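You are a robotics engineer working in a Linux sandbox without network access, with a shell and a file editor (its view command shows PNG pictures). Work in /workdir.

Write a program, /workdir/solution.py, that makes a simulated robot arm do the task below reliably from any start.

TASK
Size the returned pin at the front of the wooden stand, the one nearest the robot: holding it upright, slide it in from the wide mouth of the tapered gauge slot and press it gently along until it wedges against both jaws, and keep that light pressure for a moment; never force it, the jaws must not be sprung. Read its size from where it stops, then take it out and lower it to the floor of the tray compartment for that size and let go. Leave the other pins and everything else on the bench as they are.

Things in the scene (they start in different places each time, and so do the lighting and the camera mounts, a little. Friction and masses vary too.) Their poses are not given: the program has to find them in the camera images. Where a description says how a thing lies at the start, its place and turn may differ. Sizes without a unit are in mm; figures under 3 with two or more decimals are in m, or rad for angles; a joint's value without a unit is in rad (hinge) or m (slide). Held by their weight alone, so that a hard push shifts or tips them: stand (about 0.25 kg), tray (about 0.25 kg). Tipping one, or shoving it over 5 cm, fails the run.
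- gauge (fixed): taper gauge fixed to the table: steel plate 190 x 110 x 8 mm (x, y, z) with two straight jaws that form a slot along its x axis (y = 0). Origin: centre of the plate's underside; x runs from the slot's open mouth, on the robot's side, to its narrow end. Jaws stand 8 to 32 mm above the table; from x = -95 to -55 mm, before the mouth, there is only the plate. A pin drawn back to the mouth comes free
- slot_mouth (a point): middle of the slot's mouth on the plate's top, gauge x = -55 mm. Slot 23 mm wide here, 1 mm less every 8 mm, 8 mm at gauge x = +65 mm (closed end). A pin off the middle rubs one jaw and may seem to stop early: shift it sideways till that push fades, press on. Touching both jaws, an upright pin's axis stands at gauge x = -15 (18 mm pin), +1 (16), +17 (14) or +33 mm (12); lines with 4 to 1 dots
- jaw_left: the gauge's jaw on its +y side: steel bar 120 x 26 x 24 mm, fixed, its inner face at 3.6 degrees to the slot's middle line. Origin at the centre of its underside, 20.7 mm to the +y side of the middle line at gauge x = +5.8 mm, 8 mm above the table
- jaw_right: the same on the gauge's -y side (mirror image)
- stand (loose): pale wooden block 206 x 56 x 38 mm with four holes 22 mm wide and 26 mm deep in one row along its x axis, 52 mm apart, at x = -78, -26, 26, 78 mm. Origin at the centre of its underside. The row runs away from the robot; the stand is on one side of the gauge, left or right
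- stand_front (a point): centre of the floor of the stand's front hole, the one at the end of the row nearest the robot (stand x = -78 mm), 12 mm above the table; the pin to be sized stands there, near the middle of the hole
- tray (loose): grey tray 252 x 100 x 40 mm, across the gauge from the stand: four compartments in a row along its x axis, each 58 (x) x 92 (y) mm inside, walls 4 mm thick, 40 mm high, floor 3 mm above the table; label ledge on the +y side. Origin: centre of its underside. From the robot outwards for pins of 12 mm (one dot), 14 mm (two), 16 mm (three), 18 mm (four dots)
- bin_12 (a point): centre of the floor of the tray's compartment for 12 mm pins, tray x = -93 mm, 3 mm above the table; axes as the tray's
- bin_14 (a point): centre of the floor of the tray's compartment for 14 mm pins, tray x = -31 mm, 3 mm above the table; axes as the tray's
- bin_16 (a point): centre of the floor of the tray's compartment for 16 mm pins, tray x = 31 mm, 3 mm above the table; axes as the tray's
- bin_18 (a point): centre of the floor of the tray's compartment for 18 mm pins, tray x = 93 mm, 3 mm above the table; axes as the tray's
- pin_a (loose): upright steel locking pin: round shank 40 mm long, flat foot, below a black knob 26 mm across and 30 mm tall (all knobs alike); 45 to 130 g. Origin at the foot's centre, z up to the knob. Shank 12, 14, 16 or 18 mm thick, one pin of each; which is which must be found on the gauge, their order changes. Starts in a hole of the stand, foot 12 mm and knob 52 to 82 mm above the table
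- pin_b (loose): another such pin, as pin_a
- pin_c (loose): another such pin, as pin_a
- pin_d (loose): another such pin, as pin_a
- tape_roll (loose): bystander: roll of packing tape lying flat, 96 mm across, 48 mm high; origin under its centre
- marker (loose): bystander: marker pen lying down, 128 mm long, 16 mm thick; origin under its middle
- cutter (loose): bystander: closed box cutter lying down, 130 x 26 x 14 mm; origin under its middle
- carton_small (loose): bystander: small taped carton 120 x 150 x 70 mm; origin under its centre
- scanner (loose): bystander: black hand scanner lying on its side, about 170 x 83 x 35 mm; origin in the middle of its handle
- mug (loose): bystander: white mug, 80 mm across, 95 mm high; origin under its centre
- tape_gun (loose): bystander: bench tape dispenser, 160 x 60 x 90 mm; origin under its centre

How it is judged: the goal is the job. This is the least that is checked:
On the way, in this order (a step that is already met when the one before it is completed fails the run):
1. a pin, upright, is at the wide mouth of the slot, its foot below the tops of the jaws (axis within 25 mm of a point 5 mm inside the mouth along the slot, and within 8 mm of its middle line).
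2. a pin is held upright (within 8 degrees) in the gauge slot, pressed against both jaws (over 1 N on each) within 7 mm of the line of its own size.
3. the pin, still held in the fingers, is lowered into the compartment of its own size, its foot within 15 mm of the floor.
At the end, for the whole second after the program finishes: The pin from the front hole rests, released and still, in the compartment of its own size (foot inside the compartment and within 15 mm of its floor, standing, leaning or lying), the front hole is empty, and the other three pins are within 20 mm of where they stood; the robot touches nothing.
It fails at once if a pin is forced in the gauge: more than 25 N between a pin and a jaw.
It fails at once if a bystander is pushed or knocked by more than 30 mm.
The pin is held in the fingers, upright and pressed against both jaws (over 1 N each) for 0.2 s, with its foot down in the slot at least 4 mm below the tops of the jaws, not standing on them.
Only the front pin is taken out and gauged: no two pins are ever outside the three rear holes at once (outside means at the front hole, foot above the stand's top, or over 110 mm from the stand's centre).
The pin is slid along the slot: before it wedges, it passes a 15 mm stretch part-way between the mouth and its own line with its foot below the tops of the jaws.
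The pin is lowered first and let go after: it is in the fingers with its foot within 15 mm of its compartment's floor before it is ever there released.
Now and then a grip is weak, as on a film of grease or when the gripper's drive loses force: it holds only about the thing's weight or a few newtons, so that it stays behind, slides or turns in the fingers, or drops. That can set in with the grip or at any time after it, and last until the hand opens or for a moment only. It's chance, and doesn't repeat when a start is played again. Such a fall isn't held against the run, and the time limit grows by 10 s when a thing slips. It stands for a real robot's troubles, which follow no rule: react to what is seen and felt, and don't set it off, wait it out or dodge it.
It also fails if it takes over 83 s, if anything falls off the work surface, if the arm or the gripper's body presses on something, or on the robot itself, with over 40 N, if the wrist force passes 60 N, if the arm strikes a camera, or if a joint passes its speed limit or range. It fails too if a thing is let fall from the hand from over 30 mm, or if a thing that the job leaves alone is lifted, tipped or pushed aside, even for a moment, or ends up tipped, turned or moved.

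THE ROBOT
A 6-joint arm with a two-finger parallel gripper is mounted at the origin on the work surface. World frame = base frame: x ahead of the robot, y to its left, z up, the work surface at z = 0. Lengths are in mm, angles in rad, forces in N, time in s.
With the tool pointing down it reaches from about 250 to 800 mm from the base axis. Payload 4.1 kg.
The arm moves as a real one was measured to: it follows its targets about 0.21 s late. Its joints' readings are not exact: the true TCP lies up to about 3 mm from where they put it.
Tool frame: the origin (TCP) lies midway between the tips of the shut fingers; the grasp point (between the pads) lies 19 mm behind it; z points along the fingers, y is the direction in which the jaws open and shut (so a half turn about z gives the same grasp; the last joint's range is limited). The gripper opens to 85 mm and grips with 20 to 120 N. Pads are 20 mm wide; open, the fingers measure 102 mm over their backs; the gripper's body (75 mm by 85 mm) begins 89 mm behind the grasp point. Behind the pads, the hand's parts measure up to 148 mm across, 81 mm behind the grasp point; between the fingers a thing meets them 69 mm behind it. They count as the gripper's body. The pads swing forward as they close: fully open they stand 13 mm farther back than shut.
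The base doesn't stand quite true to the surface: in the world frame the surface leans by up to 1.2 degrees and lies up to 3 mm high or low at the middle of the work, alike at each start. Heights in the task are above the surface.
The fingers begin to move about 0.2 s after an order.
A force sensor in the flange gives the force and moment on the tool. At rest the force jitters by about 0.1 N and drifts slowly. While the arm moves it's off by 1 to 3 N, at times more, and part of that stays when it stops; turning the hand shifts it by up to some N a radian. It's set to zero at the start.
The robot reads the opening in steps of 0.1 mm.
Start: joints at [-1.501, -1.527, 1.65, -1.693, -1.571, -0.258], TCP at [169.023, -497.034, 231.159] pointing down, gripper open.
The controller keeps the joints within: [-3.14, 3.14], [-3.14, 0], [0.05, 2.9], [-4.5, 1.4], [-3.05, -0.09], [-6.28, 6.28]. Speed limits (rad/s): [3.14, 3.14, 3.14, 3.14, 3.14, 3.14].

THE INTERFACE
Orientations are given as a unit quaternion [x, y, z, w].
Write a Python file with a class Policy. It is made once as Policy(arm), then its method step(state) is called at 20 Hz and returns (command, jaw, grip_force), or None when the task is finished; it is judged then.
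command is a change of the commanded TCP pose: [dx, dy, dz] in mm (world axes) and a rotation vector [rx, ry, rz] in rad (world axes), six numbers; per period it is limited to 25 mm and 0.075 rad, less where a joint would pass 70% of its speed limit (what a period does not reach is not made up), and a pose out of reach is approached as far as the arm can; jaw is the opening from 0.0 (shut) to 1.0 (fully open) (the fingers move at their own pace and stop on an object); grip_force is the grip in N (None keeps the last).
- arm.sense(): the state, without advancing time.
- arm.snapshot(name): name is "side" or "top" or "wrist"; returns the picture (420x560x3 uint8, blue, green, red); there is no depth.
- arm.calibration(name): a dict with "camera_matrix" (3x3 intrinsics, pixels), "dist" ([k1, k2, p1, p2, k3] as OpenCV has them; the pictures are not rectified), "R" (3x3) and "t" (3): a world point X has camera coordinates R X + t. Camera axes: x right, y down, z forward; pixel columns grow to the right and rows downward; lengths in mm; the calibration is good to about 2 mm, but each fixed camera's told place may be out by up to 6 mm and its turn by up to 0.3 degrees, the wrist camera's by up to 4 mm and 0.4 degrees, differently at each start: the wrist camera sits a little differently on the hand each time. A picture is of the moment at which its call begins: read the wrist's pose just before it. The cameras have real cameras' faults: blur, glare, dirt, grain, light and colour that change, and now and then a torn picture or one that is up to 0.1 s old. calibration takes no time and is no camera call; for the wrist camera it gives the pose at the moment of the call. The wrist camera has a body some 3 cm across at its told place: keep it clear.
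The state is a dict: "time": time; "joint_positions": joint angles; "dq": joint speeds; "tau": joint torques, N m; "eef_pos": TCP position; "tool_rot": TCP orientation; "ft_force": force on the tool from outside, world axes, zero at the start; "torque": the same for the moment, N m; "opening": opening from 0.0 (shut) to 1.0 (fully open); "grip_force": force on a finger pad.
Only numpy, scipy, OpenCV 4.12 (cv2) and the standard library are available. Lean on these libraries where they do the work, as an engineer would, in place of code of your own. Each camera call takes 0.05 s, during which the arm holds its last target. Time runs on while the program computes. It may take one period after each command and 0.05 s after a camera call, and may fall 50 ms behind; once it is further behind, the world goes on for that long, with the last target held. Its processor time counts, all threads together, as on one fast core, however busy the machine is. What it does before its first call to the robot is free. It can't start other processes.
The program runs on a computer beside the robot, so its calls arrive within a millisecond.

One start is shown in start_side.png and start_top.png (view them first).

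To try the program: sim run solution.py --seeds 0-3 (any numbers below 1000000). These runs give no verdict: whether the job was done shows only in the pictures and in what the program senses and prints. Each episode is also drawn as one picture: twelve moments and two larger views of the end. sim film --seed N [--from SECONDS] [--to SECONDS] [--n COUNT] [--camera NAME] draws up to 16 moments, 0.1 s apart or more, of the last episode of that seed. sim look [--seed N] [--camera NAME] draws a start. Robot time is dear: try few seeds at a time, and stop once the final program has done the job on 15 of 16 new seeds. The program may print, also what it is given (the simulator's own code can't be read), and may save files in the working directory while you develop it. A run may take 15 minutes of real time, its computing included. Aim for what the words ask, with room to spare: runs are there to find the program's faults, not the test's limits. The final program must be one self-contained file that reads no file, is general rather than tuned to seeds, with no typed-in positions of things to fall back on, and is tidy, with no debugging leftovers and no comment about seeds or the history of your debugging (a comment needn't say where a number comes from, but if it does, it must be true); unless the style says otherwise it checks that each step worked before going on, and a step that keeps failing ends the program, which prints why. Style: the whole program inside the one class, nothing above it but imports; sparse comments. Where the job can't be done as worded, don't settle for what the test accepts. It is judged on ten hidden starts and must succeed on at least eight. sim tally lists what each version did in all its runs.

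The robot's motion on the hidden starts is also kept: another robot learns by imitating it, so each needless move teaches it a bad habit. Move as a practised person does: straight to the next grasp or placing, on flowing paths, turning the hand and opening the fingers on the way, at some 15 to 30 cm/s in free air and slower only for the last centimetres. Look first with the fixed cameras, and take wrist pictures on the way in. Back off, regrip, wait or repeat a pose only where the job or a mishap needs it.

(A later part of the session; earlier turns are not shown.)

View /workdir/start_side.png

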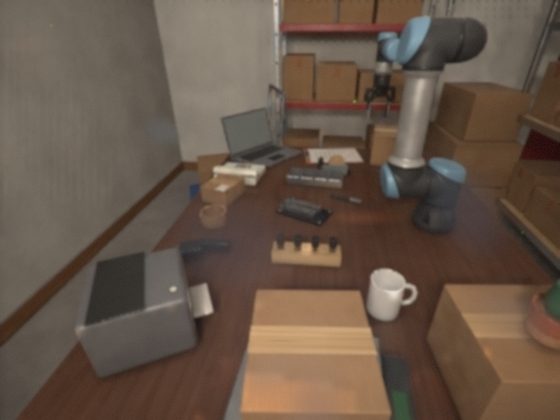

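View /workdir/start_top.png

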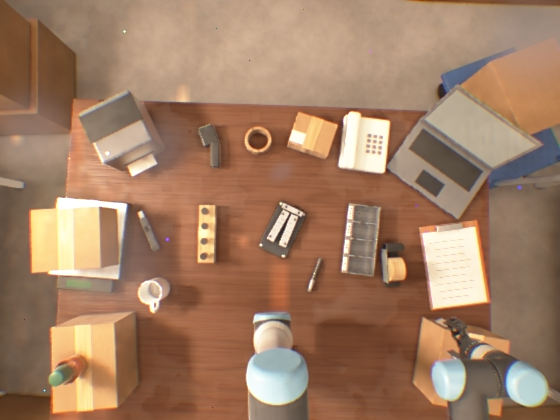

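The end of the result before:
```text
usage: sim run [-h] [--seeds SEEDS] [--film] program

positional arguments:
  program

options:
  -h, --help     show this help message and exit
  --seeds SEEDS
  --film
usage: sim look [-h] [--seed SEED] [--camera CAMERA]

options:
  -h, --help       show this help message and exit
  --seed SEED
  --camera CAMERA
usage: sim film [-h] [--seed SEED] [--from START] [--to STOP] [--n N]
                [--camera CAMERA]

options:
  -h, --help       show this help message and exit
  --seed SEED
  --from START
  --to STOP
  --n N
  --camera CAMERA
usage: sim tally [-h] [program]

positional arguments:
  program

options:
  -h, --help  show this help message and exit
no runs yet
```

```bash
cd /workdir; mkdir -p dev data; cat > dev/probe0.py <<'E'
import numpy as np, pickle, time, os
class Policy:
    def __init__(s, arm):
        s.arm=arm
    def step(s, st):
        d={'state':st}
        for n in ('top','side','wrist'):
            d[n]=(s.arm.calibration(n),[s.arm.snapshot(n) for _ in range(3)])
        print(st); print({n:d[n][0] for n in ('top','side','wrist')})
        pickle.dump(d,open('/workdir/data/p0_%d.pkl'%(time.time()*1000),'wb'))
        return None
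E
sim run dev/probe0.py --seeds 0-1; ls data pics; for s in 2 3 4 5; do sim look --seed $s --camera top; done
```

```text
seed 0: ran (1.75 s)
  peaks (forces smoothed over 0.04 s; joint_speed as a share of its limit): {'wrist_N': 0.03, 'joint_speed': 0.0}
  printed:
    {'time': 0.0, 'joint_positions': array([-1.501128, -1.52712 ,  1.649664, -1.693188, -1.5708  , -0.25818 ]), 'dq': array([ 1.65906281e-03, -1.14606423e-03, -3.27108143e-03, -1.79310293e-03,
           -3.19326114e-03,  2.20323659e-05]), 'tau': array([-8.39903353e-02, -2.45204834e+01, -2.30097410e+01, -2.53768065e+00,
            4.18108911e-03,  1.69103049e-03]), 'eef_pos': array([ 169.00675055, -497.01066463,  231.136357  ]), 'tool_rot': array([ 8.13021125e-01, -5.82234184e-01, -4.99630398e-05, -5.75146143e-05]), 'ft_force': array([0., 0., 0.]), 'torque': array([-8.99642310e-05, -1.26582547e-03,  7.65710992e-04]), 'grip_force': 0.0, 'opening': 1.0003278688524588}
    {'top': {'camera_matrix': array([[342.83375,   0.     , 279.4825 ],
           [  0.     , 342.37875, 208.345  ],
           [  0.     ,   0.     ,   1.     ]]), 'dist': array([-0.05131,  0.06301, -0.00028,  0.00131, -0.0217 ]), 'R': array([[-0.00736282, -0.99993613, -0.00857472],
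           [-0.9965627 ,  0.00804502, -0.08245037],
           [ 0.08251408,  0.00793818, -0.99655828]]), 't': array([   6.62201063,  544.34862643, 1207.78703724])}, 'side': {'camera_matrix': array([[308.14,   0.  , 287.41],
           [  0.  , 308.14, 203.27],
           [  0.  ,   0.  ,   1.  ]]), 'dist': array([0., 0., 0., 0., 0.]), 'R': array([[-0.99224577, -0.12260461,  0.02040668],
           [-0.07781093,  0.48472291, -0.87119984],
           [ 0.09692153, -0.86603222, -0.49050423]]), 't': array([ 539.37434489,   78.69636178, 1118.56411599])}, 'wrist': {'camera_matrix': array([[342.46625,   0.     , 279.59625],
           [  0.     , 341.97625, 205.88625],
           [  0.     ,   0.     ,   1.     ]]), 'dist': array([-5.494e-02,  6.203e-02,  2.200e-04, -4.000e-05, -2.105e-02]), 'R': array([[-9.46696117e-01, -3.22126868e-01,  8.62561229e-04],
           [-3.09444737e-01,  9.10162161e-01,  2.75406600e-01],
           [-8.95009361e-02,  2.60459444e-01, -9.61327447e-01]]), 't': array([ 20.71410779, 469.09896295, 571.87523808])}}
seed 1: ran (1.75 s)
  peaks (forces smoothed over 0.04 s; joint_speed as a share of its limit): {'wrist_N': 0.03, 'joint_speed': 0.0}
  printed:
    {'time': 0.0, 'joint_positions': array([-1.501092, -1.527084,  1.649604, -1.693224, -1.570788, -0.258084]), 'dq': array([-0.00071834,  0.00052984, -0.00276402, -0.00050535,  0.00342231,
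            0.00302177]), 'tau': array([-8.30579818e-02, -2.45261214e+01, -2.30076130e+01, -2.53704214e+00,
            8.93215493e-03,  3.97504151e-03]), 'eef_pos': array([ 169.03077018, -497.03918493,  231.1510239 ]), 'tool_rot': array([ 8.13003659e-01, -5.82258576e-01, -2.62199188e-05, -3.82218393e-05]), 'ft_force': array([0., 0., 0.]), 'torque': array([0.01467164, 0.00978053, 0.00552843]), 'grip_force': 0.0, 'opening': 1.0003278688524588}
    {'top': {'camera_matrix': array([[342.83375,   0.     , 279.4825 ],
           [  0.     , 342.37875, 208.345  ],
           [  0.     ,   0.     ,   1.     ]]), 'dist': array([-0.05131,  0.06301, -0.00028,  0.00131, -0.0217 ]), 'R': array([[-0.02014557, -0.99970885, -0.01328073],
           [-0.99559245,  0.02127604, -0.09134006],
           [ 0.09159603,  0.01138209, -0.9957312 ]]), 't': array([  28.43994928,  539.49446735, 1225.38616927])}, 'side': {'camera_matrix': array([[308.14,   0.  , 287.41],
           [  0.  , 308.14, 203.27],
           [  0.  ,   0.  ,   1.  ]]), 'dist': array([0., 0., 0., 0., 0.]), 'R': array([[-0.9950824 , -0.09769085, -0.01635615],
           [-0.03454087,  0.49700432, -0.86706034],
           [ 0.09283294, -0.86223153, -0.49793457]]), 't': array([ 539.30927208,   50.78770299, 1140.56348746])}, 'wrist': {'camera_matrix': array([[342.46625,   0.     , 279.59625],
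           [  0.     , 341.97625, 205.88625],
           [  0.     ,   0.     ,   1.     ]]), 'dist': array([-5.494e-02,  6.203e-02,  2.200e-04, -4.000e-05, -2.105e-02]), 'R': array([[-9.46696117e-01, -3.22126868e-01,  8.62561229e-04],
           [-3.09444737e-01,  9.10162161e-01,  2.75406600e-01],
           [-8.95009361e-02,  2.60459444e-01, -9.61327447e-01]]), 't': array([ 20.71057174, 469.09847317, 571.87568851])}}
2 run
data:
p0_1799213536369.pkl
p0_1799213536739.pkl

pics:
picture: /workdir/pics/look_1.png
picture: /workdir/pics/look_2.png
picture: /workdir/pics/look_3.png
picture: /workdir/pics/look_4.png
```

```bash
cd /workdir; python3 -c "
import cv2,numpy as np,pickle,glob
ims=[cv2.imread(f'pics/look_{i}.png') for i in range(1,5)]
print(ims[0].shape)
ds=[pickle.load(open(f,'rb')) for f in sorted(glob.glob('data/p0*'))]
ims=[d['top'][1][0] for d in ds]+ims
ims=[cv2.resize(i[110:340,130:440],None,fx=2.2,fy=2.2,interpolation=cv2.INTER_CUBIC) for i in ims]
cv2.imwrite('pics/a.png',np.vstack([np.hstack(ims[:3]),np.hstack(ims[3:])]))
cv2.imwrite('pics/b.png',np.vstack([np.hstack([d[n][1][0] for n in ('top','side','wrist')]) for d in ds]))
from scipy.spatial.transform import Rotation as Ro
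d=ds[0];c=d['wrist'][0];R=Ro.from_quat(d['state']['tool_rot']).as_matrix()
print(R, R.T@(-c['R'].T@c['t']-d['state']['eef_pos']), c['R']@R)
"
```

View /workdir/pics/a.png

View /workdir/pics/b.png

```text
(420, 560, 3)
[[ 3.21949901e-01 -9.46756707e-01  1.87620749e-06]
 [-9.46756703e-01 -3.21949899e-01  9.26825355e-05]
 [-8.71437673e-05 -3.16154451e-05 -9.99999996e-01]] [  83.44072416  -21.18383016 -189.4046943 ] [[ 1.86974972e-04  9.99999583e-01 -8.94192959e-04]
 [-9.61351829e-01 -6.64430267e-05 -2.75322824e-01]
 [-2.75322768e-01  9.11112514e-04  9.61351415e-01]]
```

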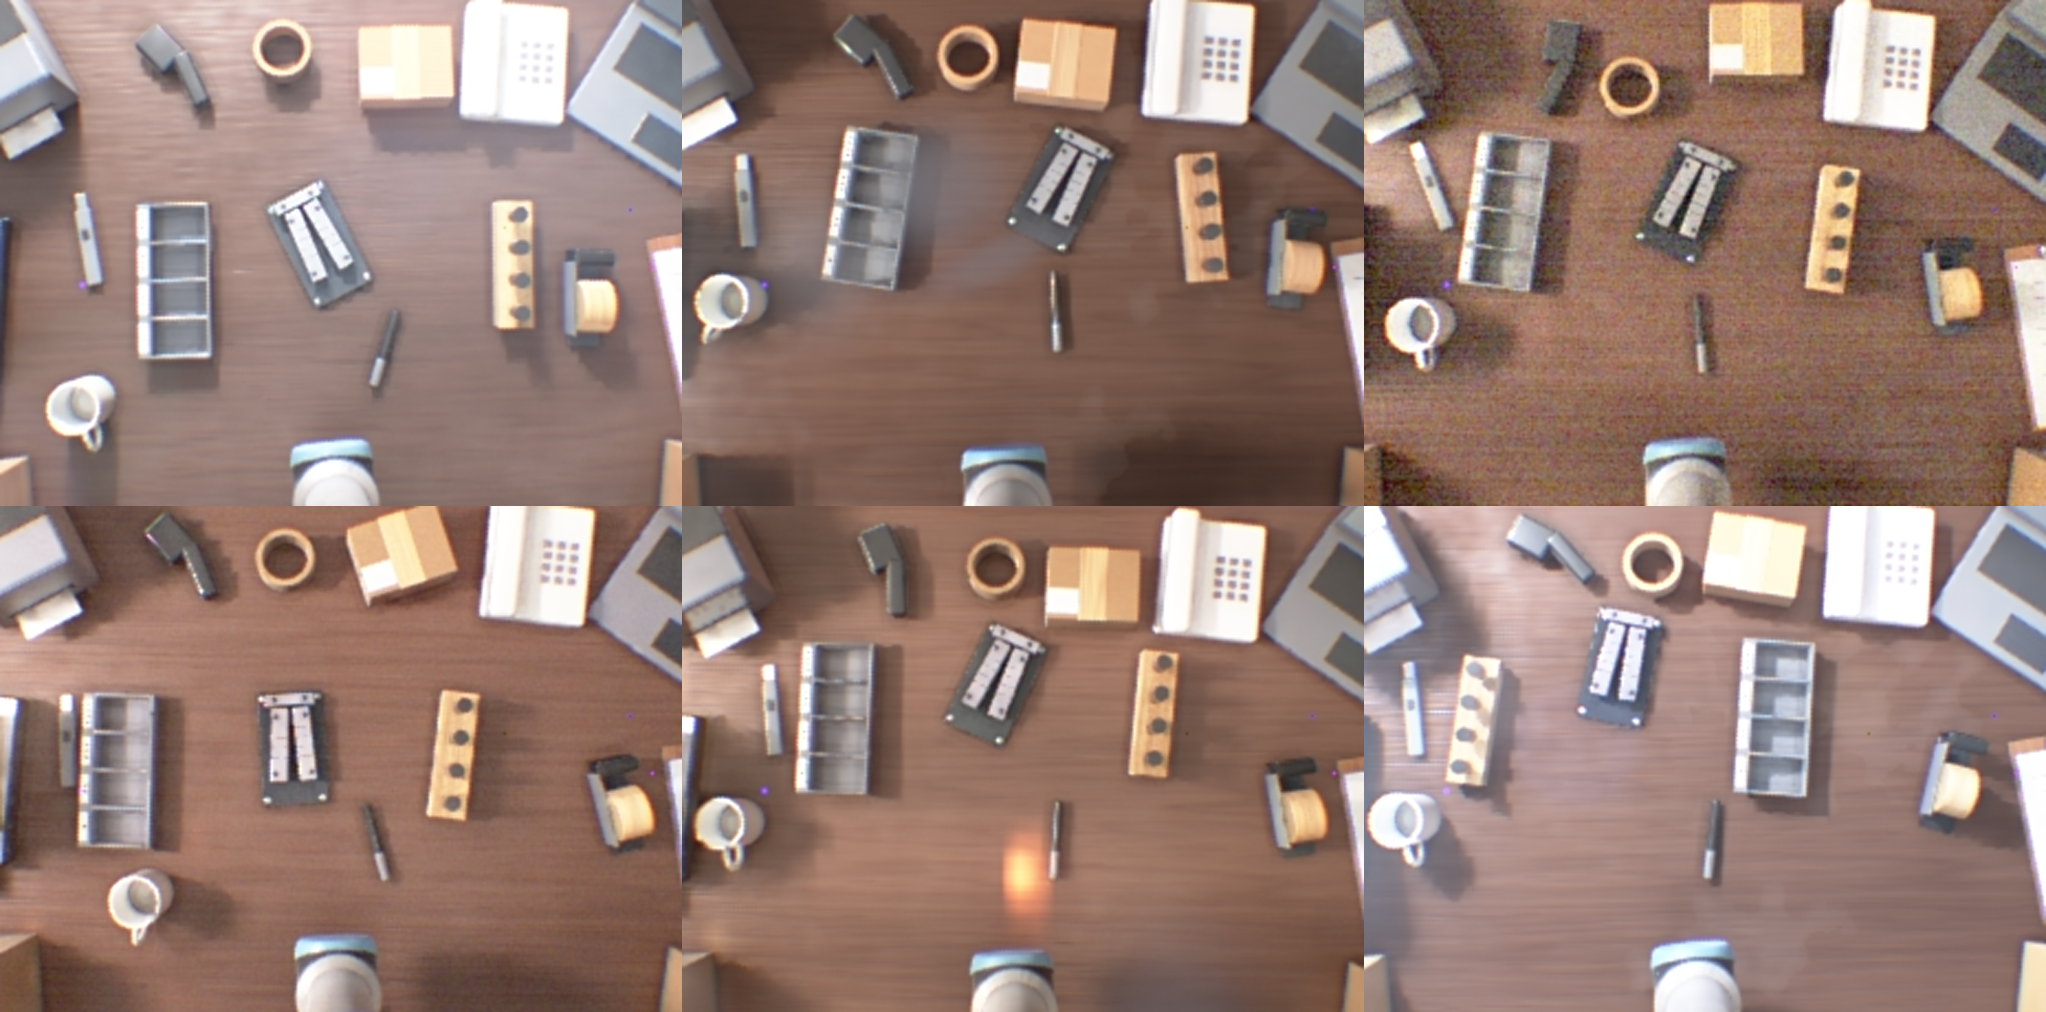

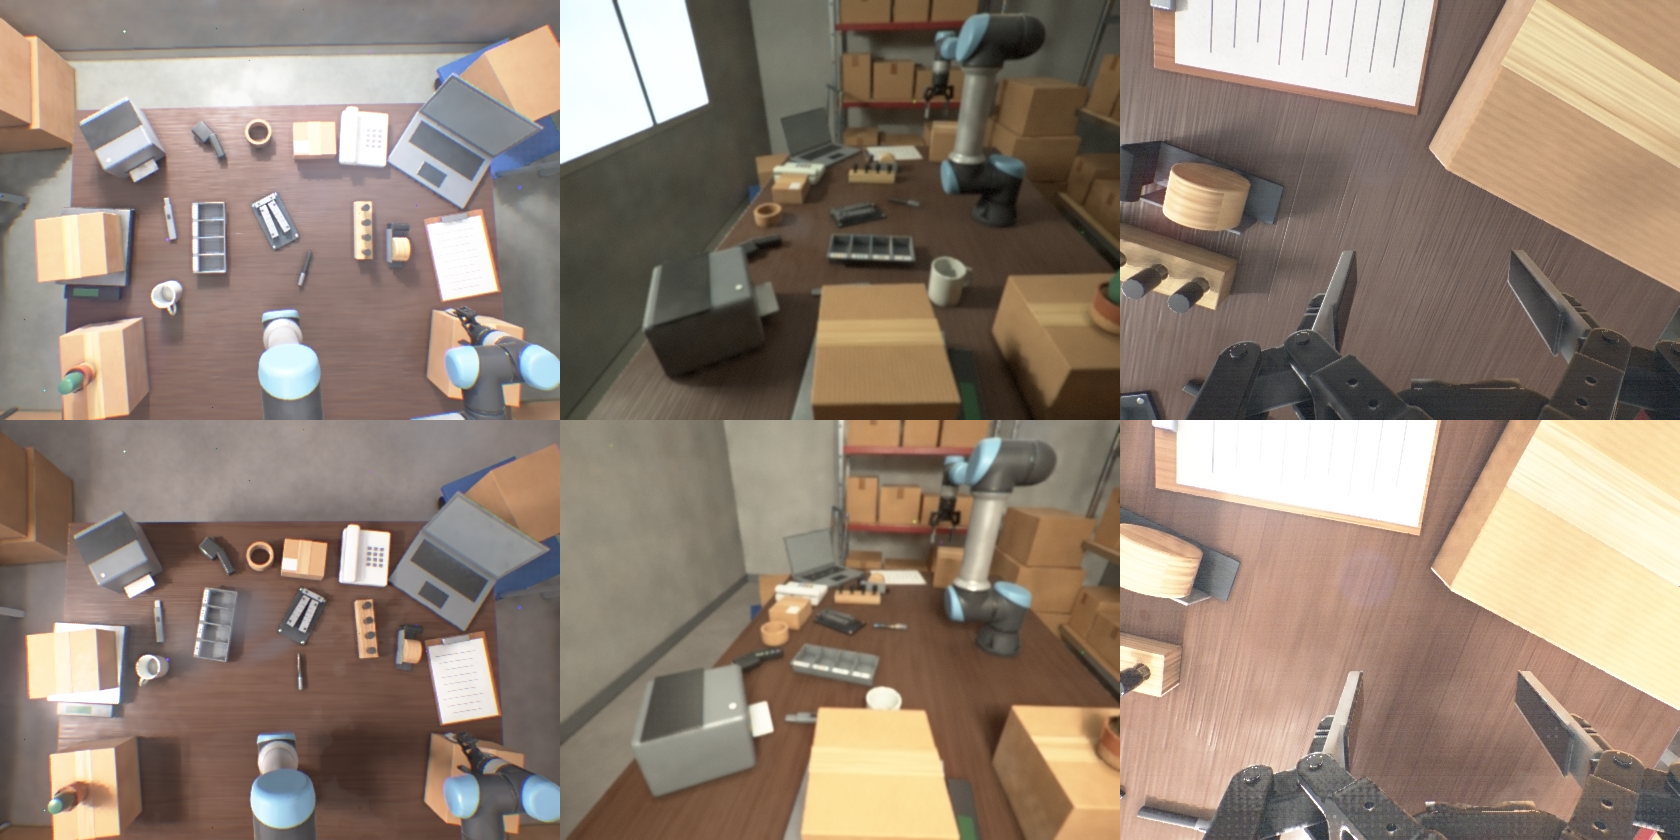

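```bash
cd /workdir; cat > dev/probe1.py <<'E'
import numpy as np, pickle, time, cv2
from scipy.spatial.transform import Rotation as Ro
class Policy:
    def __init__(s, arm):
        s.arm=arm; s.g=s.run(); s.log=[]; s.shots=[]; s.jaw=1.0
    def step(s, st):
        s.st=st; s.log.append(dict(st,cmd=getattr(s,'p',None)))
        return next(s.g,None)
    def go(s,p,yaw,T,jaw=None):
        R=Ro.from_euler('z',yaw)*Ro.from_euler('x',np.pi)
        p0,R0=s.p,s.R; rv=(R*R0.inv()).as_rotvec(); n=int(T*20)
        if jaw is not None: s.jaw=jaw
        for i in range(1,n+13):
            u=min(i/n,1);u=u*u*(3-2*u)
            q=p0+(np.array(p)-p0)*u; Q=Ro.from_rotvec(rv*u)*R0
            c=np.r_[q-s.p,(Q*s.R.inv()).as_rotvec()]; s.p,s.R=q,Q
            yield c,s.jaw,40
    def shot(s,tag):
        s.shots.append((tag,s.arm.sense(),s.arm.calibration('wrist'),s.arm.snapshot('wrist')))
    def run(s):
        s.p=s.st['eef_pos'].copy(); s.R=Ro.from_quat(s.st['tool_rot'])
        c=s.arm.calibration('top'); top=(c,s.arm.snapshot('top'))
        def w(u,v,z):
            d=c['R'].T@np.r_[cv2.undistortPoints(np.array([[[u,v]]],float),c['camera_matrix'],c['dist']).ravel(),1];o=-c['R'].T@c['t']
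            return o+d*(z-o[2])/d[2]
        pin=w(366,252,82);g=w(275,221,20);tr=w(209,237,40);print(pin,g,tr)
        s.shot('start')
        yield from s.go([pin[0],pin[1],200],0,2);s.shot('pin200')
        yield from s.go([pin[0],pin[1],120],0,.8);s.shot('pin120')
        for y in (-1.2,1.2):
            yield from s.go([pin[0],pin[1],120],y,2.5);s.shot('pin120r')
        yield from s.go([pin[0],pin[1],120],0,1.5,.65);s.shot('pin120j')
        yield from s.go([g[0]-60,g[1]-30,130],0.4,1.5,1.0);s.shot('g130')
        yield from s.go([g[0]-60,g[1]-30,70],0.4,.8);s.shot('g70')
        for y in (-0.8,1.6):
            yield from s.go([g[0],g[1],100],y,2.5);s.shot('g100r')
        yield from s.go([tr[0]-30,tr[1],130],0,2,.31);s.shot('t130')
        yield from s.go([tr[0]-90,tr[1],100],0,1);s.shot('t100')
        pickle.dump((top,s.shots,s.log),open('/workdir/data/p1.pkl','wb'))
E
sim run dev/probe1.py --seeds 0; python3 -c "
import cv2,numpy as np,pickle
top,sh,log=pickle.load(open('data/p1.pkl','rb'))
ims=[s[3] for s in sh]
cv2.imwrite('pics/a.png',np.vstack([np.hstack(ims[i:i+3]) for i in range(0,12,3)]))
for l in log[1:75:2]: print(round(l['time'],2),l['cmd'].round(1),l['eef_pos'].round(1),l['ft_force'].round(2))
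for s in sh: print(s[0],s[1]['eef_pos'].round(2),s[1]['ft_force'].round(2),s[1]['opening'])
"
```

View /workdir/pics/a.png

```text
seed 0: ran (28.15 s)
  peaks (forces smoothed over 0.04 s; joint_speed as a share of its limit): {'wrist_N': 0.71, 'joint_speed': 0.49}
  printed:
    [ 388.72896466 -289.44731824   82.        ] [499.12700614  18.85284375  20.        ] [443.30536227 251.89365162  40.        ]
seed 0 drawn, picture: /workdir/pics/film_3_0.png
1 run
0.15 [ 169.4 -496.6  231.1] [ 169.  -497.   231.2] [-0.03  0.06 -0.07]
0.25 [ 172.5 -493.7  230.6] [ 169.3 -496.9  231.1] [-0.39 -0.47 -0.26]
0.35 [ 178.4 -488.1  229.8] [ 170.7 -495.5  230.9] [-0.97  0.03  0.29]
0.45 [ 186.8 -480.2  228.6] [ 174.2 -492.1  230.4] [-1.18 -0.45 -0.2 ]
0.55 [ 197.4 -470.2  227.1] [ 180.  -486.7  229.6] [-1.55  0.13 -0.93]
0.65 [ 209.7 -458.6  225.4] [ 188.3 -479.   228.4] [-2.05  0.9   0.39]
0.75 [ 223.5 -445.5  223.4] [ 198.7 -469.4  227. ] [-3.43 -0.26  0.24]
0.85 [ 238.5 -431.3  221.3] [ 210.8 -458.1  225.3] [-2.38 -0.78  0.01]
0.95 [ 254.3 -416.4  219. ] [ 224.4 -445.4  223.4] [-4.57 -0.62 -0.63]
1.05 [ 270.6 -401.   216.7] [ 239.2 -431.5  221.3] [-4.66 -0.07 -0.63]
1.15 [ 287.1 -385.5  214.4] [ 254.8 -416.9  219.1] [-5.22 -0.56 -0.4 ]
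1.25 [ 303.4 -370.1  212.1] [ 270.9 -401.8  216.8] [-6.88 -1.13  0.22]
1.35 [ 319.2 -355.1  209.9] [ 287.1 -386.5  214.5] [-8.02 -0.71 -1.54]
1.45 [ 334.2 -341.   207.7] [ 303.2 -371.4  212.3] [-8.6  -2.43 -0.79]
1.55 [ 348.  -327.9  205.8] [ 318.7 -356.7  210.1] [-9.15 -1.23 -0.45]
1.65 [ 360.4 -316.2  204. ] [ 333.4 -342.7  207.9] [-9.06 -1.33 -0.69]
1.75 [ 370.9 -306.3  202.5] [ 347.  -329.7  205.9] [-10.72  -2.16  -1.33]
1.85 [ 379.3 -298.4  201.3] [ 359.1 -318.2  204.3] [-10.02  -3.97  -0.71]
1.95 [ 385.2 -292.8  200.5] [ 369.3 -308.3  202.8] [-10.19  -3.44  -1.05]
2.05 [ 388.3 -289.8  200.1] [ 377.5 -300.5  201.6] [-10.44  -4.74  -0.39]
2.15 [ 388.7 -289.4  200. ] [ 383.2 -294.9  200.8] [-12.    -3.97  -0.83]
2.25 [ 388.7 -289.4  200. ] [ 386.4 -291.8  200.4] [-12.38  -5.    -0.03]
2.35 [ 388.7 -289.4  200. ] [ 387.8 -290.4  200.2] [-11.79  -5.61  -1.04]
2.45 [ 388.7 -289.4  200. ] [ 388.4 -289.8  200. ] [-12.35  -5.04  -0.76]
2.55 [ 388.7 -289.4  200. ] [ 388.6 -289.6  200.1] [-12.02  -5.61  -0.89]
2.65 [ 388.7 -289.4  200. ] [ 388.7 -289.5  200. ] [-11.56  -5.49  -0.81]
2.8 [ 388.7 -289.4  199.1] [ 388.7 -289.5  200. ] [-11.72  -5.55  -0.78]
2.9 [ 388.7 -289.4  192.6] [ 388.8 -289.5  199.6] [-11.45  -5.62  -0.25]
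3.0 [ 388.7 -289.4  181.4] [ 388.8 -289.5  196.7] [-11.95  -5.75  -0.06]
3.1 [ 388.7 -289.4  167.5] [ 388.9 -289.6  189.9] [-11.6   -4.79   0.48]
3.2 [ 388.7 -289.4  152.5] [ 388.9 -289.7  179.4] [-12.58  -5.5   -0.06]
3.3 [ 388.7 -289.4  138.6] [ 389.  -289.7  166.6] [-12.3   -5.38  -1.08]
3.4 [ 388.7 -289.4  127.4] [ 388.9 -289.8  152.9] [-13.03  -5.23   0.12]
3.5 [ 388.7 -289.4  120.9] [ 388.9 -289.7  140.2] [-11.78  -4.54  -0.88]
3.6 [ 388.7 -289.4  120. ] [ 388.8 -289.5  130.2] [-12.54  -5.75  -1.81]
3.7 [ 388.7 -289.4  120. ] [ 388.7 -289.5  124.5] [-12.11  -5.1   -0.76]
3.8 [ 388.7 -289.4  120. ] [ 388.7 -289.4  121.8] [-12.06  -5.66  -0.25]
start [ 169.01 -497.05  231.15] [-0.03 -0.01 -0.  ] 1.0003278688524588
pin200 [ 388.72 -289.48  200.02] [-11.78  -5.39  -0.84] 1.0003278688524588
pin120 [ 388.75 -289.48  120.13] [-12.53  -4.6    0.07] 1.0003278688524588
pin120r [ 388.75 -289.44  120.04] [-1.21  0.83 -0.33] 1.0003278688524588
pin120r [ 388.74 -289.47  120.02] [-10.69 -17.54  -0.05] 1.0003278688524588
pin120j [ 388.75 -289.46  120.04] [-11.95  -4.67   0.11] 0.6500234192037471
g130 [439.14 -11.25 130.03] [-13.63  -9.99  -0.8 ] 1.0003278688524588
g70 [439.14 -11.12  70.04] [-13.67  -8.84  -0.3 ] 1.0003278688524588
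g100r [499.12  18.84 100.04] [-4.88 -0.24 -0.72] 1.0003278688524588
g100r [499.18  18.83 100.03] [ -7.57 -20.05  -0.61] 1.0003278688524588
t130 [413.31 251.84 130.  ] [-11.86  -5.54  -0.86] 0.30983606557377047
t100 [353.37 251.88 100.05] [-12.3   -6.04  -0.52] 0.30983606557377047
```

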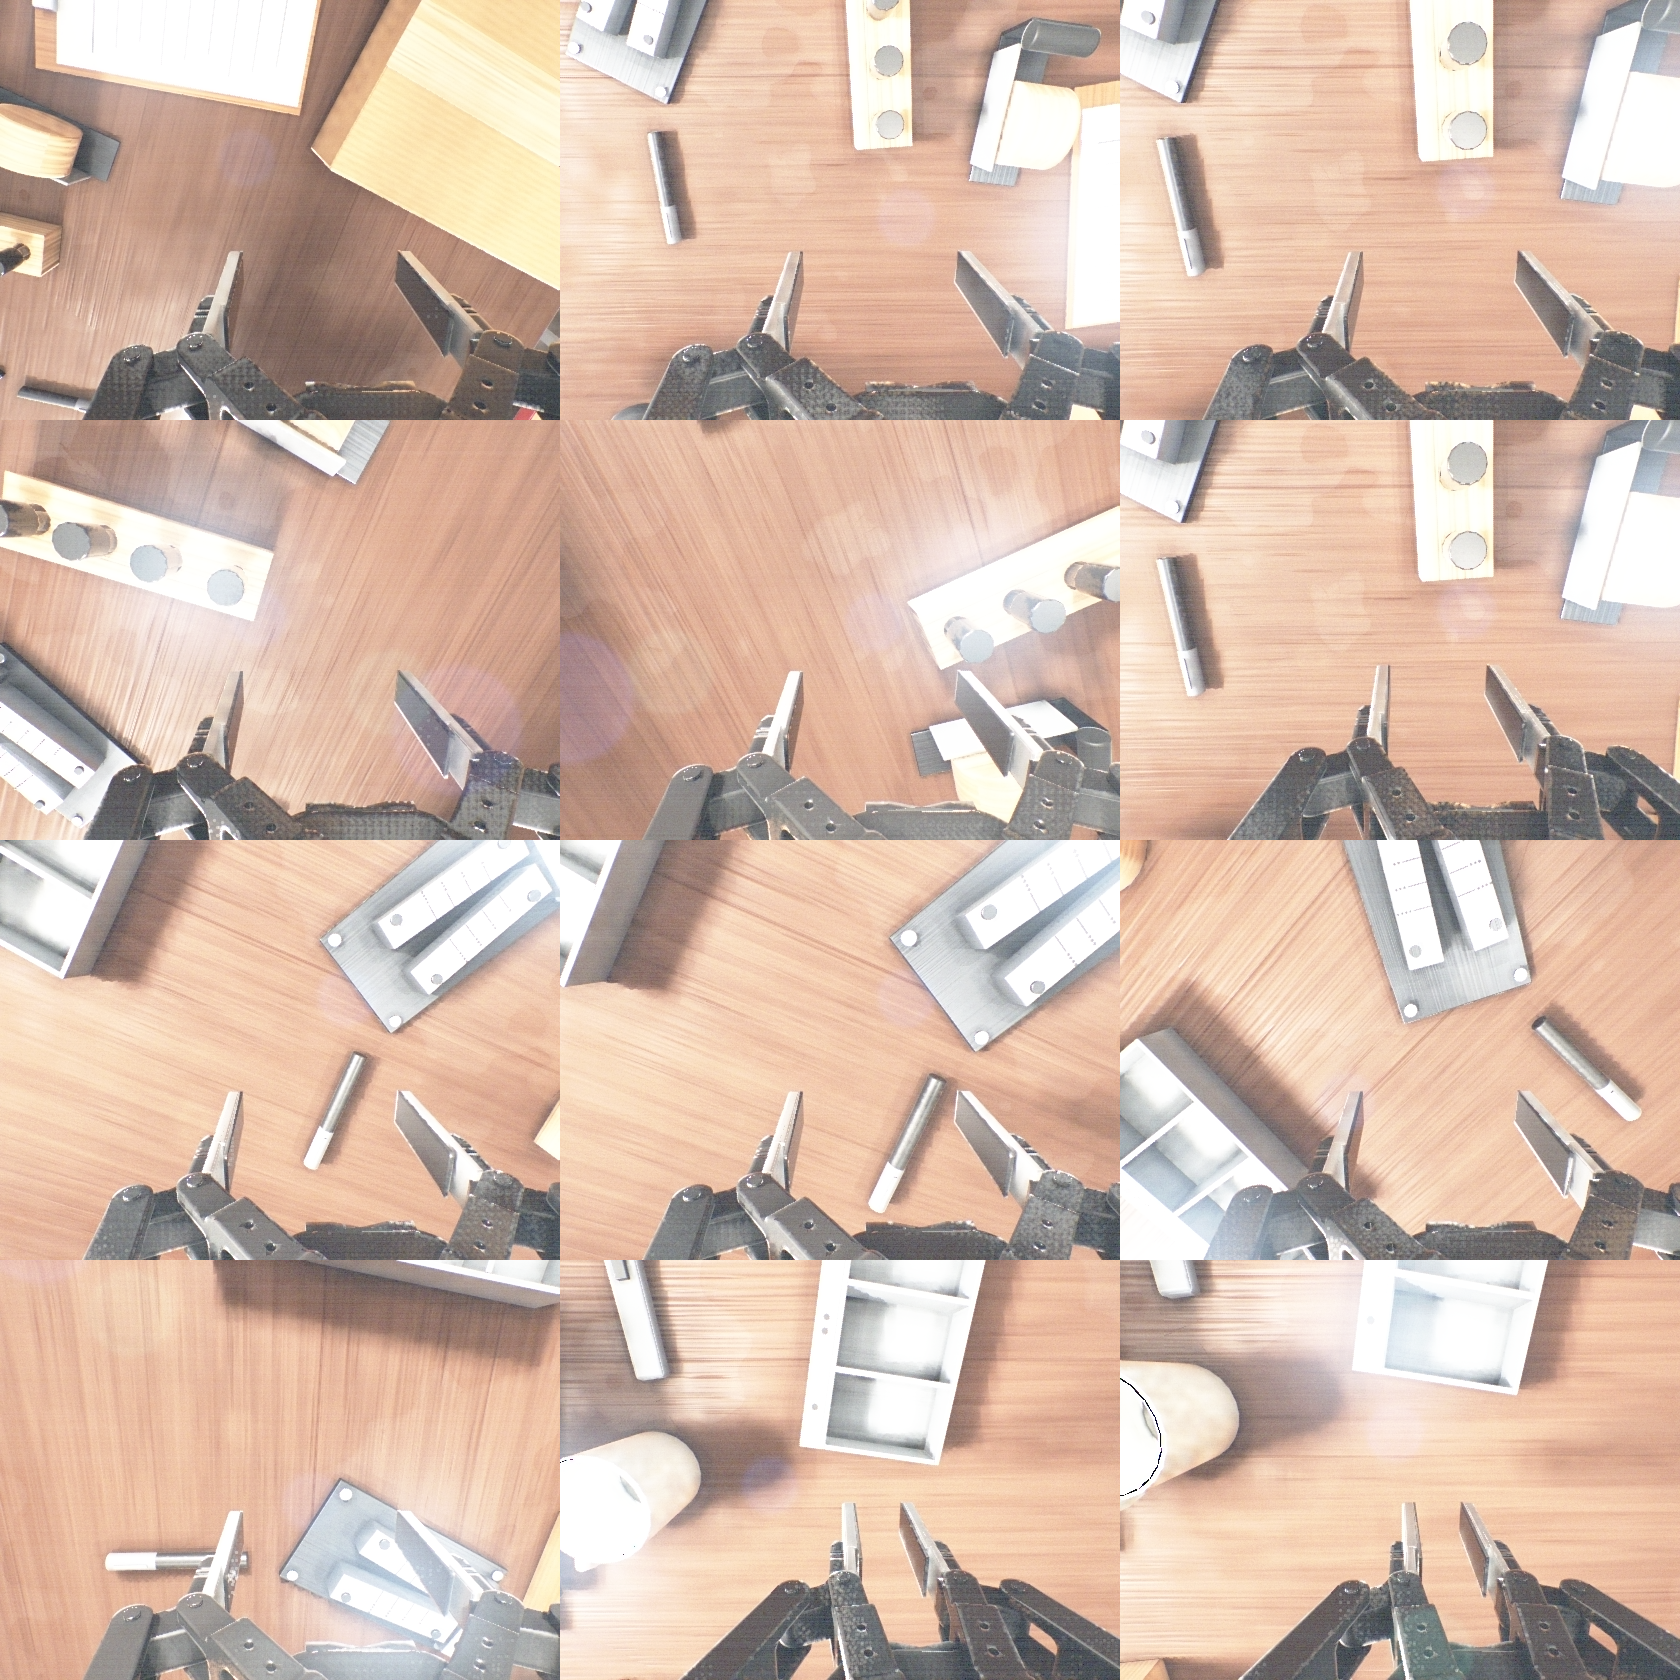

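```bash
cd /workdir; python3 -c "
import cv2,numpy as np,pickle
top,sh,log=pickle.load(open('data/p1.pkl','rb'))
z=lambda i,x,y,w,h,f:cv2.resize(sh[i][3][y:y+h,x:x+w],None,fx=f,fy=f,interpolation=cv2.INTER_CUBIC)
cv2.imwrite('pics/a.png',np.vstack([z(2,180,230,320,140,5),z(5,180,230,320,140,5)]))
cv2.imwrite('pics/b.png',np.vstack([np.hstack([z(6,310,0,250,200,4),z(8,200,0,250,200,4)]),np.hstack([z(2,220,0,250,200,4),z(10,200,20,250,200,4)])]))
"
```

View /workdir/pics/a.png

View /workdir/pics/b.png

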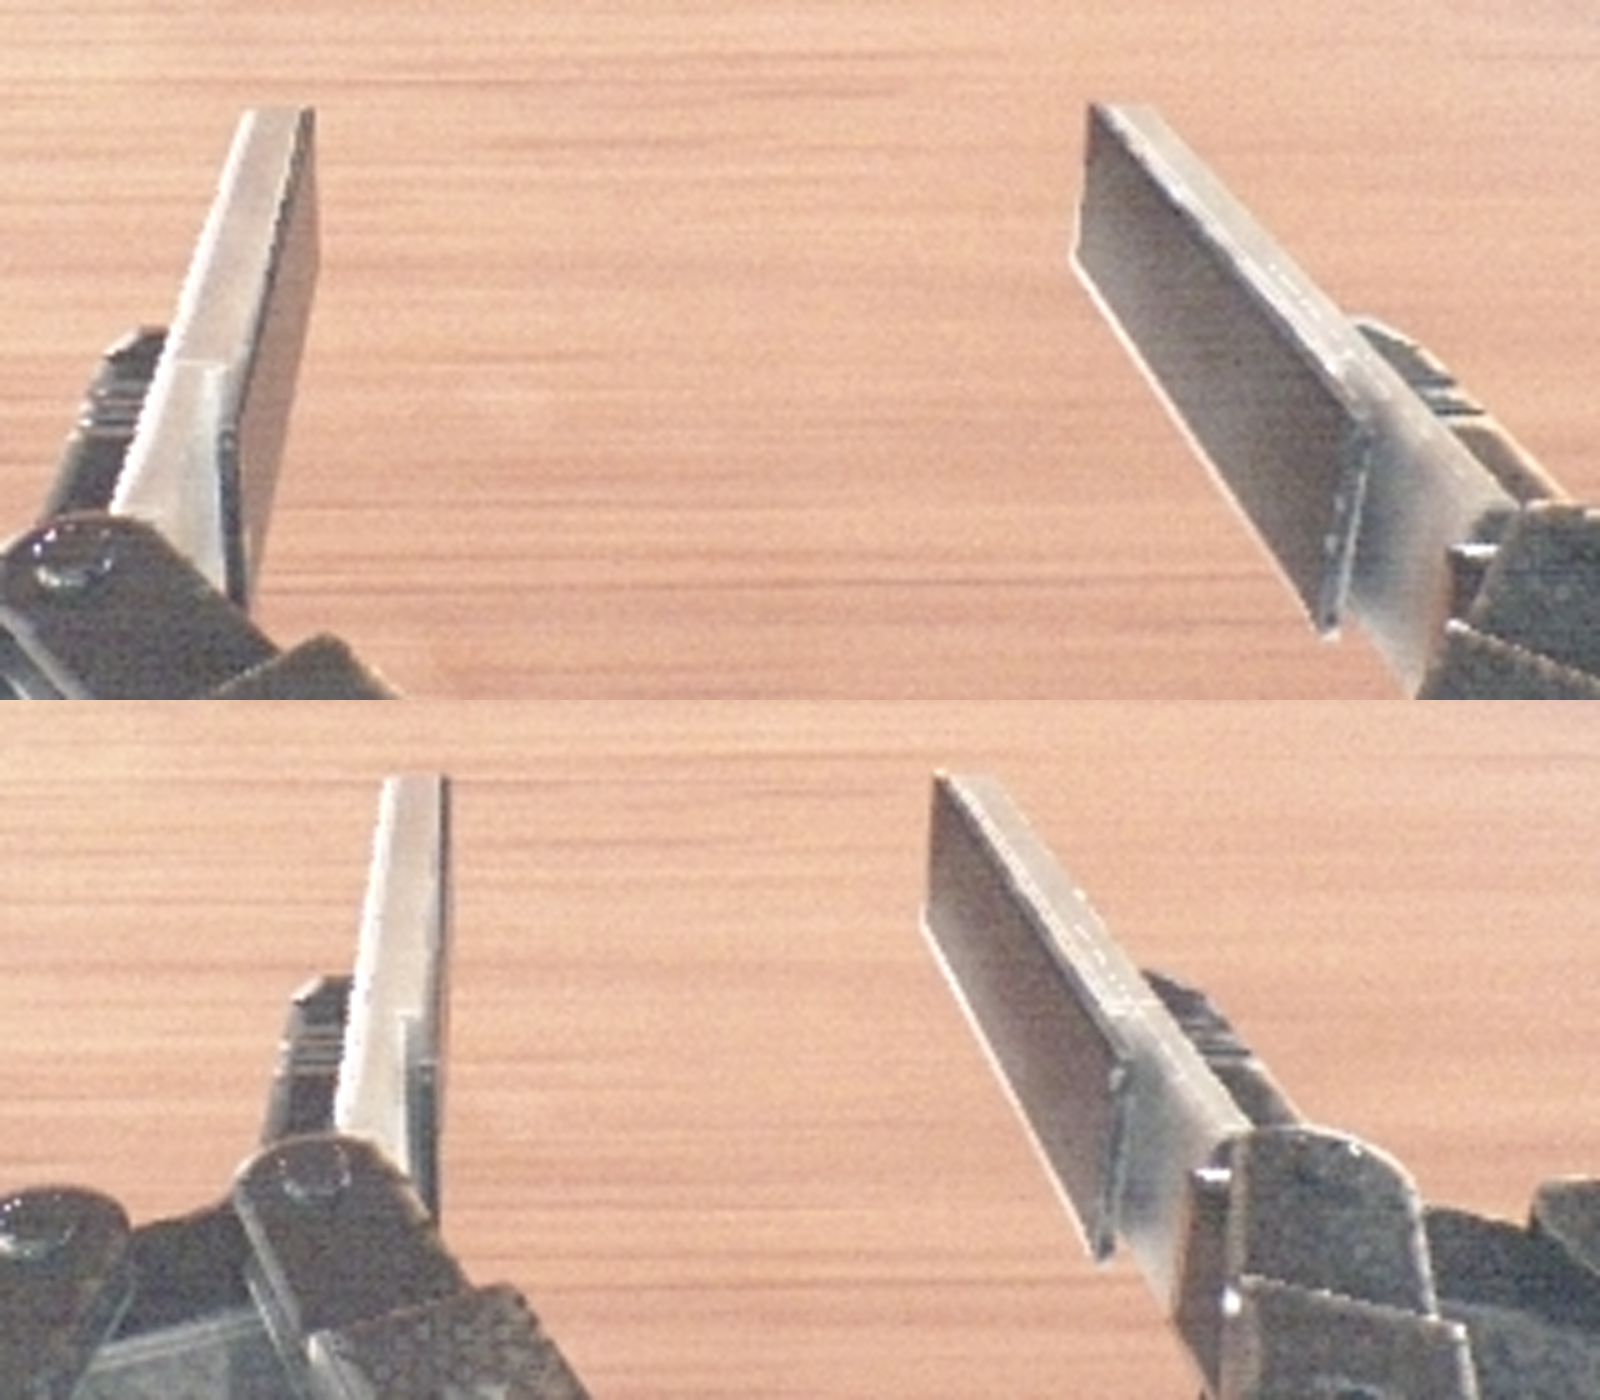

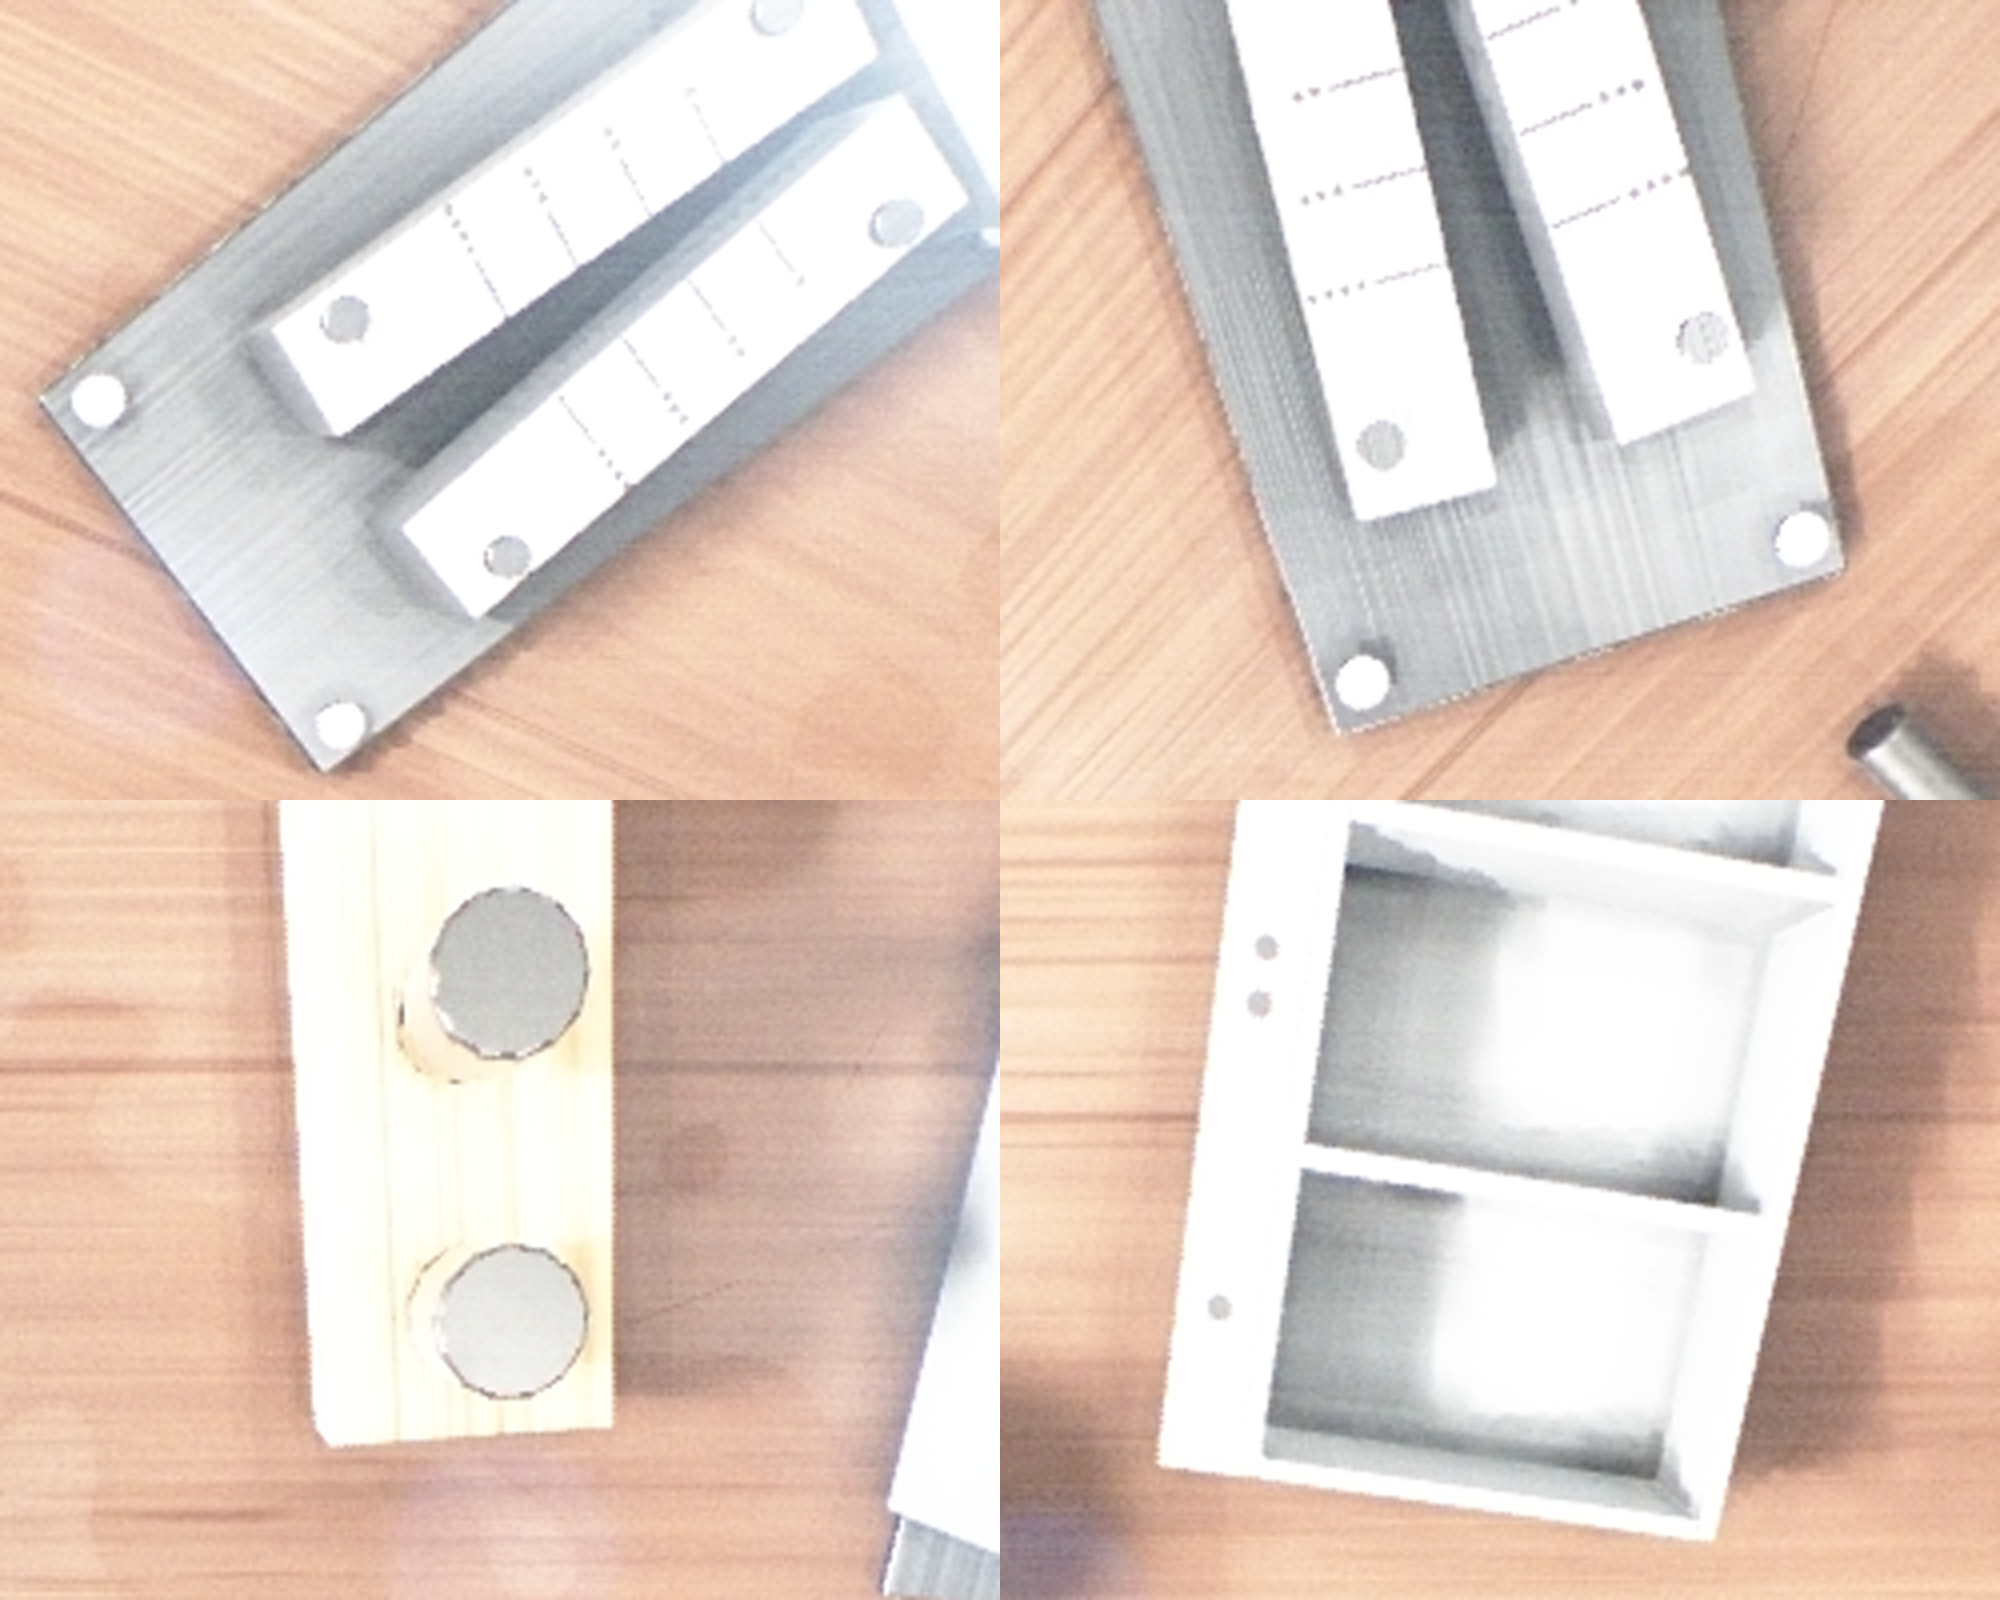

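```bash
cd /workdir; cat > dev/vis.py <<'E'
import numpy as np, cv2, pickle
from scipy.spatial.transform import Rotation as Ro
def project(cam,P):
    Q=P@cam['R'].T+cam['t']; x=Q[...,:2]/np.maximum(Q[...,2:],1)
    k1,k2,p1,p2,k3=cam['dist']; r=np.minimum((x*x).sum(-1,keepdims=True),1.5); K=cam['camera_matrix']
    a,b=x[...,:1],x[...,1:]
    x=x*(1+r*(k1+r*(k2+r*k3)))+np.concatenate([2*p1*a*b+p2*(r+2*a*a),p1*(r+2*b*b)+2*p2*a*b],-1)
    return x*[K[0,0],K[1,1]]+K[:2,2]
def back(cam,uv,axis,val):
    d=cam['R'].T@np.r_[cv2.undistortPoints(np.array([[uv]],float),cam['camera_matrix'],cam['dist']).ravel(),1];o=-cam['R'].T@cam['t']
    return o+d*(val-o[axis])/d[axis]
def toolcam(c,st):
    R=Ro.from_quat(st['tool_rot']).as_matrix()
    return dict(c,R=c['R']@R,t=c['R']@st['eef_pos']+c['t'])
def ortho(img,cam,z,x0,x1,y0,y1,res):
    X,Y=np.meshgrid(np.arange(x0,x1,res),np.arange(y0,y1,res))
    uv=project(cam,np.dstack([X,Y,X*0+z])).astype('f4')
    return cv2.remap(img,uv[...,0],uv[...,1],cv2.INTER_LINEAR)
E
cat > dev/t1.py <<'E'
from vis import *
from scipy.optimize import least_squares
top,sh,log=pickle.load(open('../data/p1.pkl','rb'))
cv2.imwrite('../pics/a.png',ortho(top[1],top[0],35,250,800,-450,450,1).transpose(1,0,2)[::-1,::-1])
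# hand-picked: knob 1, 2 top centres, gauge plate corners / jaw corners
obs=[(1,(330,124.5),'k1'),(1,(328.5,61),'k2'),(2,(347.8,130),'k1'),(2,(347,43),'k2'),(3,(226,167),'k1'),(3,(147,143),'k2'),(4,(416,225),'k1'),(4,(489,195.5),'k2'),
(6,(319.5,99.5),'g1'),(6,(390.7,192.7),'g2'),(8,(284,183.5),'g1'),(8,(410.5,142),'g2'),(9,(278.5,319),'g2'),(9,(340,218),'g1')]
import sys
for i in (2,5,10):
    c=toolcam(sh[i][2],sh[i][1]); w=sh[i][1]['opening']*42.5
    pts={2:[(314,108,-1),(318,268,-1),(1088,104,1),(1071,260,1),(1318,634,1)],5:[(450,75,-1),(935,72,1),(921,224,1),(1095,557,1)],10:[]}[i]
    for u,v,s in pts: print(i,back(c,(180+(u+.5)/5-.5,230+(v+.5)/5-.5),1,s*w).round(1))
names=['k1','k2','g1','g2']
def f(x):
    r=[]
    for i,uv,n in obs[:-2]:
        st=sh[i][1];c=toolcam(sh[i][2],st);R=Ro.from_quat(st['tool_rot']).as_matrix()
        P=R.T@(x[3+3*names.index(n):][:3]-st['eef_pos'])+x[:3]
        r+=list(project(c,P)-uv)
    return np.r_[r,x[:3]/10]
s=least_squares(f,np.r_[0,0,0,450,-300,82,500,-300,82,450,0,8,450,-100,8.]);print(s.x.round(1),s.fun.round(1))
E
cd dev; python3 t1.py
```

View /workdir/pics/a.png

```text
2 [  3.8 -42.5  -6.6]
2 [-16.  -42.5  -8.1]
2 [  9.7  42.5 -19.3]
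2 [ -9.2  42.5 -19.2]
2 [ -9.   42.5 -79.3]
5 [ -4.  -27.6  22.4]
5 [ 10.4  27.6 -12. ]
5 [ -8.8  27.6 -11.1]
5 [ -7.9  27.6 -71.4]
[  -2.2    1.3   -0.   460.7 -312.1   78.9  513.9 -308.7   81.1  529.9
   13.7   10.1  480.1  -82.9    9.2] [ 0.1 -0.1  0.2 -1.  -0.3 -0.1 -0.1 -0.5 -0.4 -0.   0.9  0.8 -0.4  0.5
 -0.2  0.5 -0.  -0.1 -0.1 -0.1  0.1  0.   0.1  0.  -0.2  0.1 -0. ]
```

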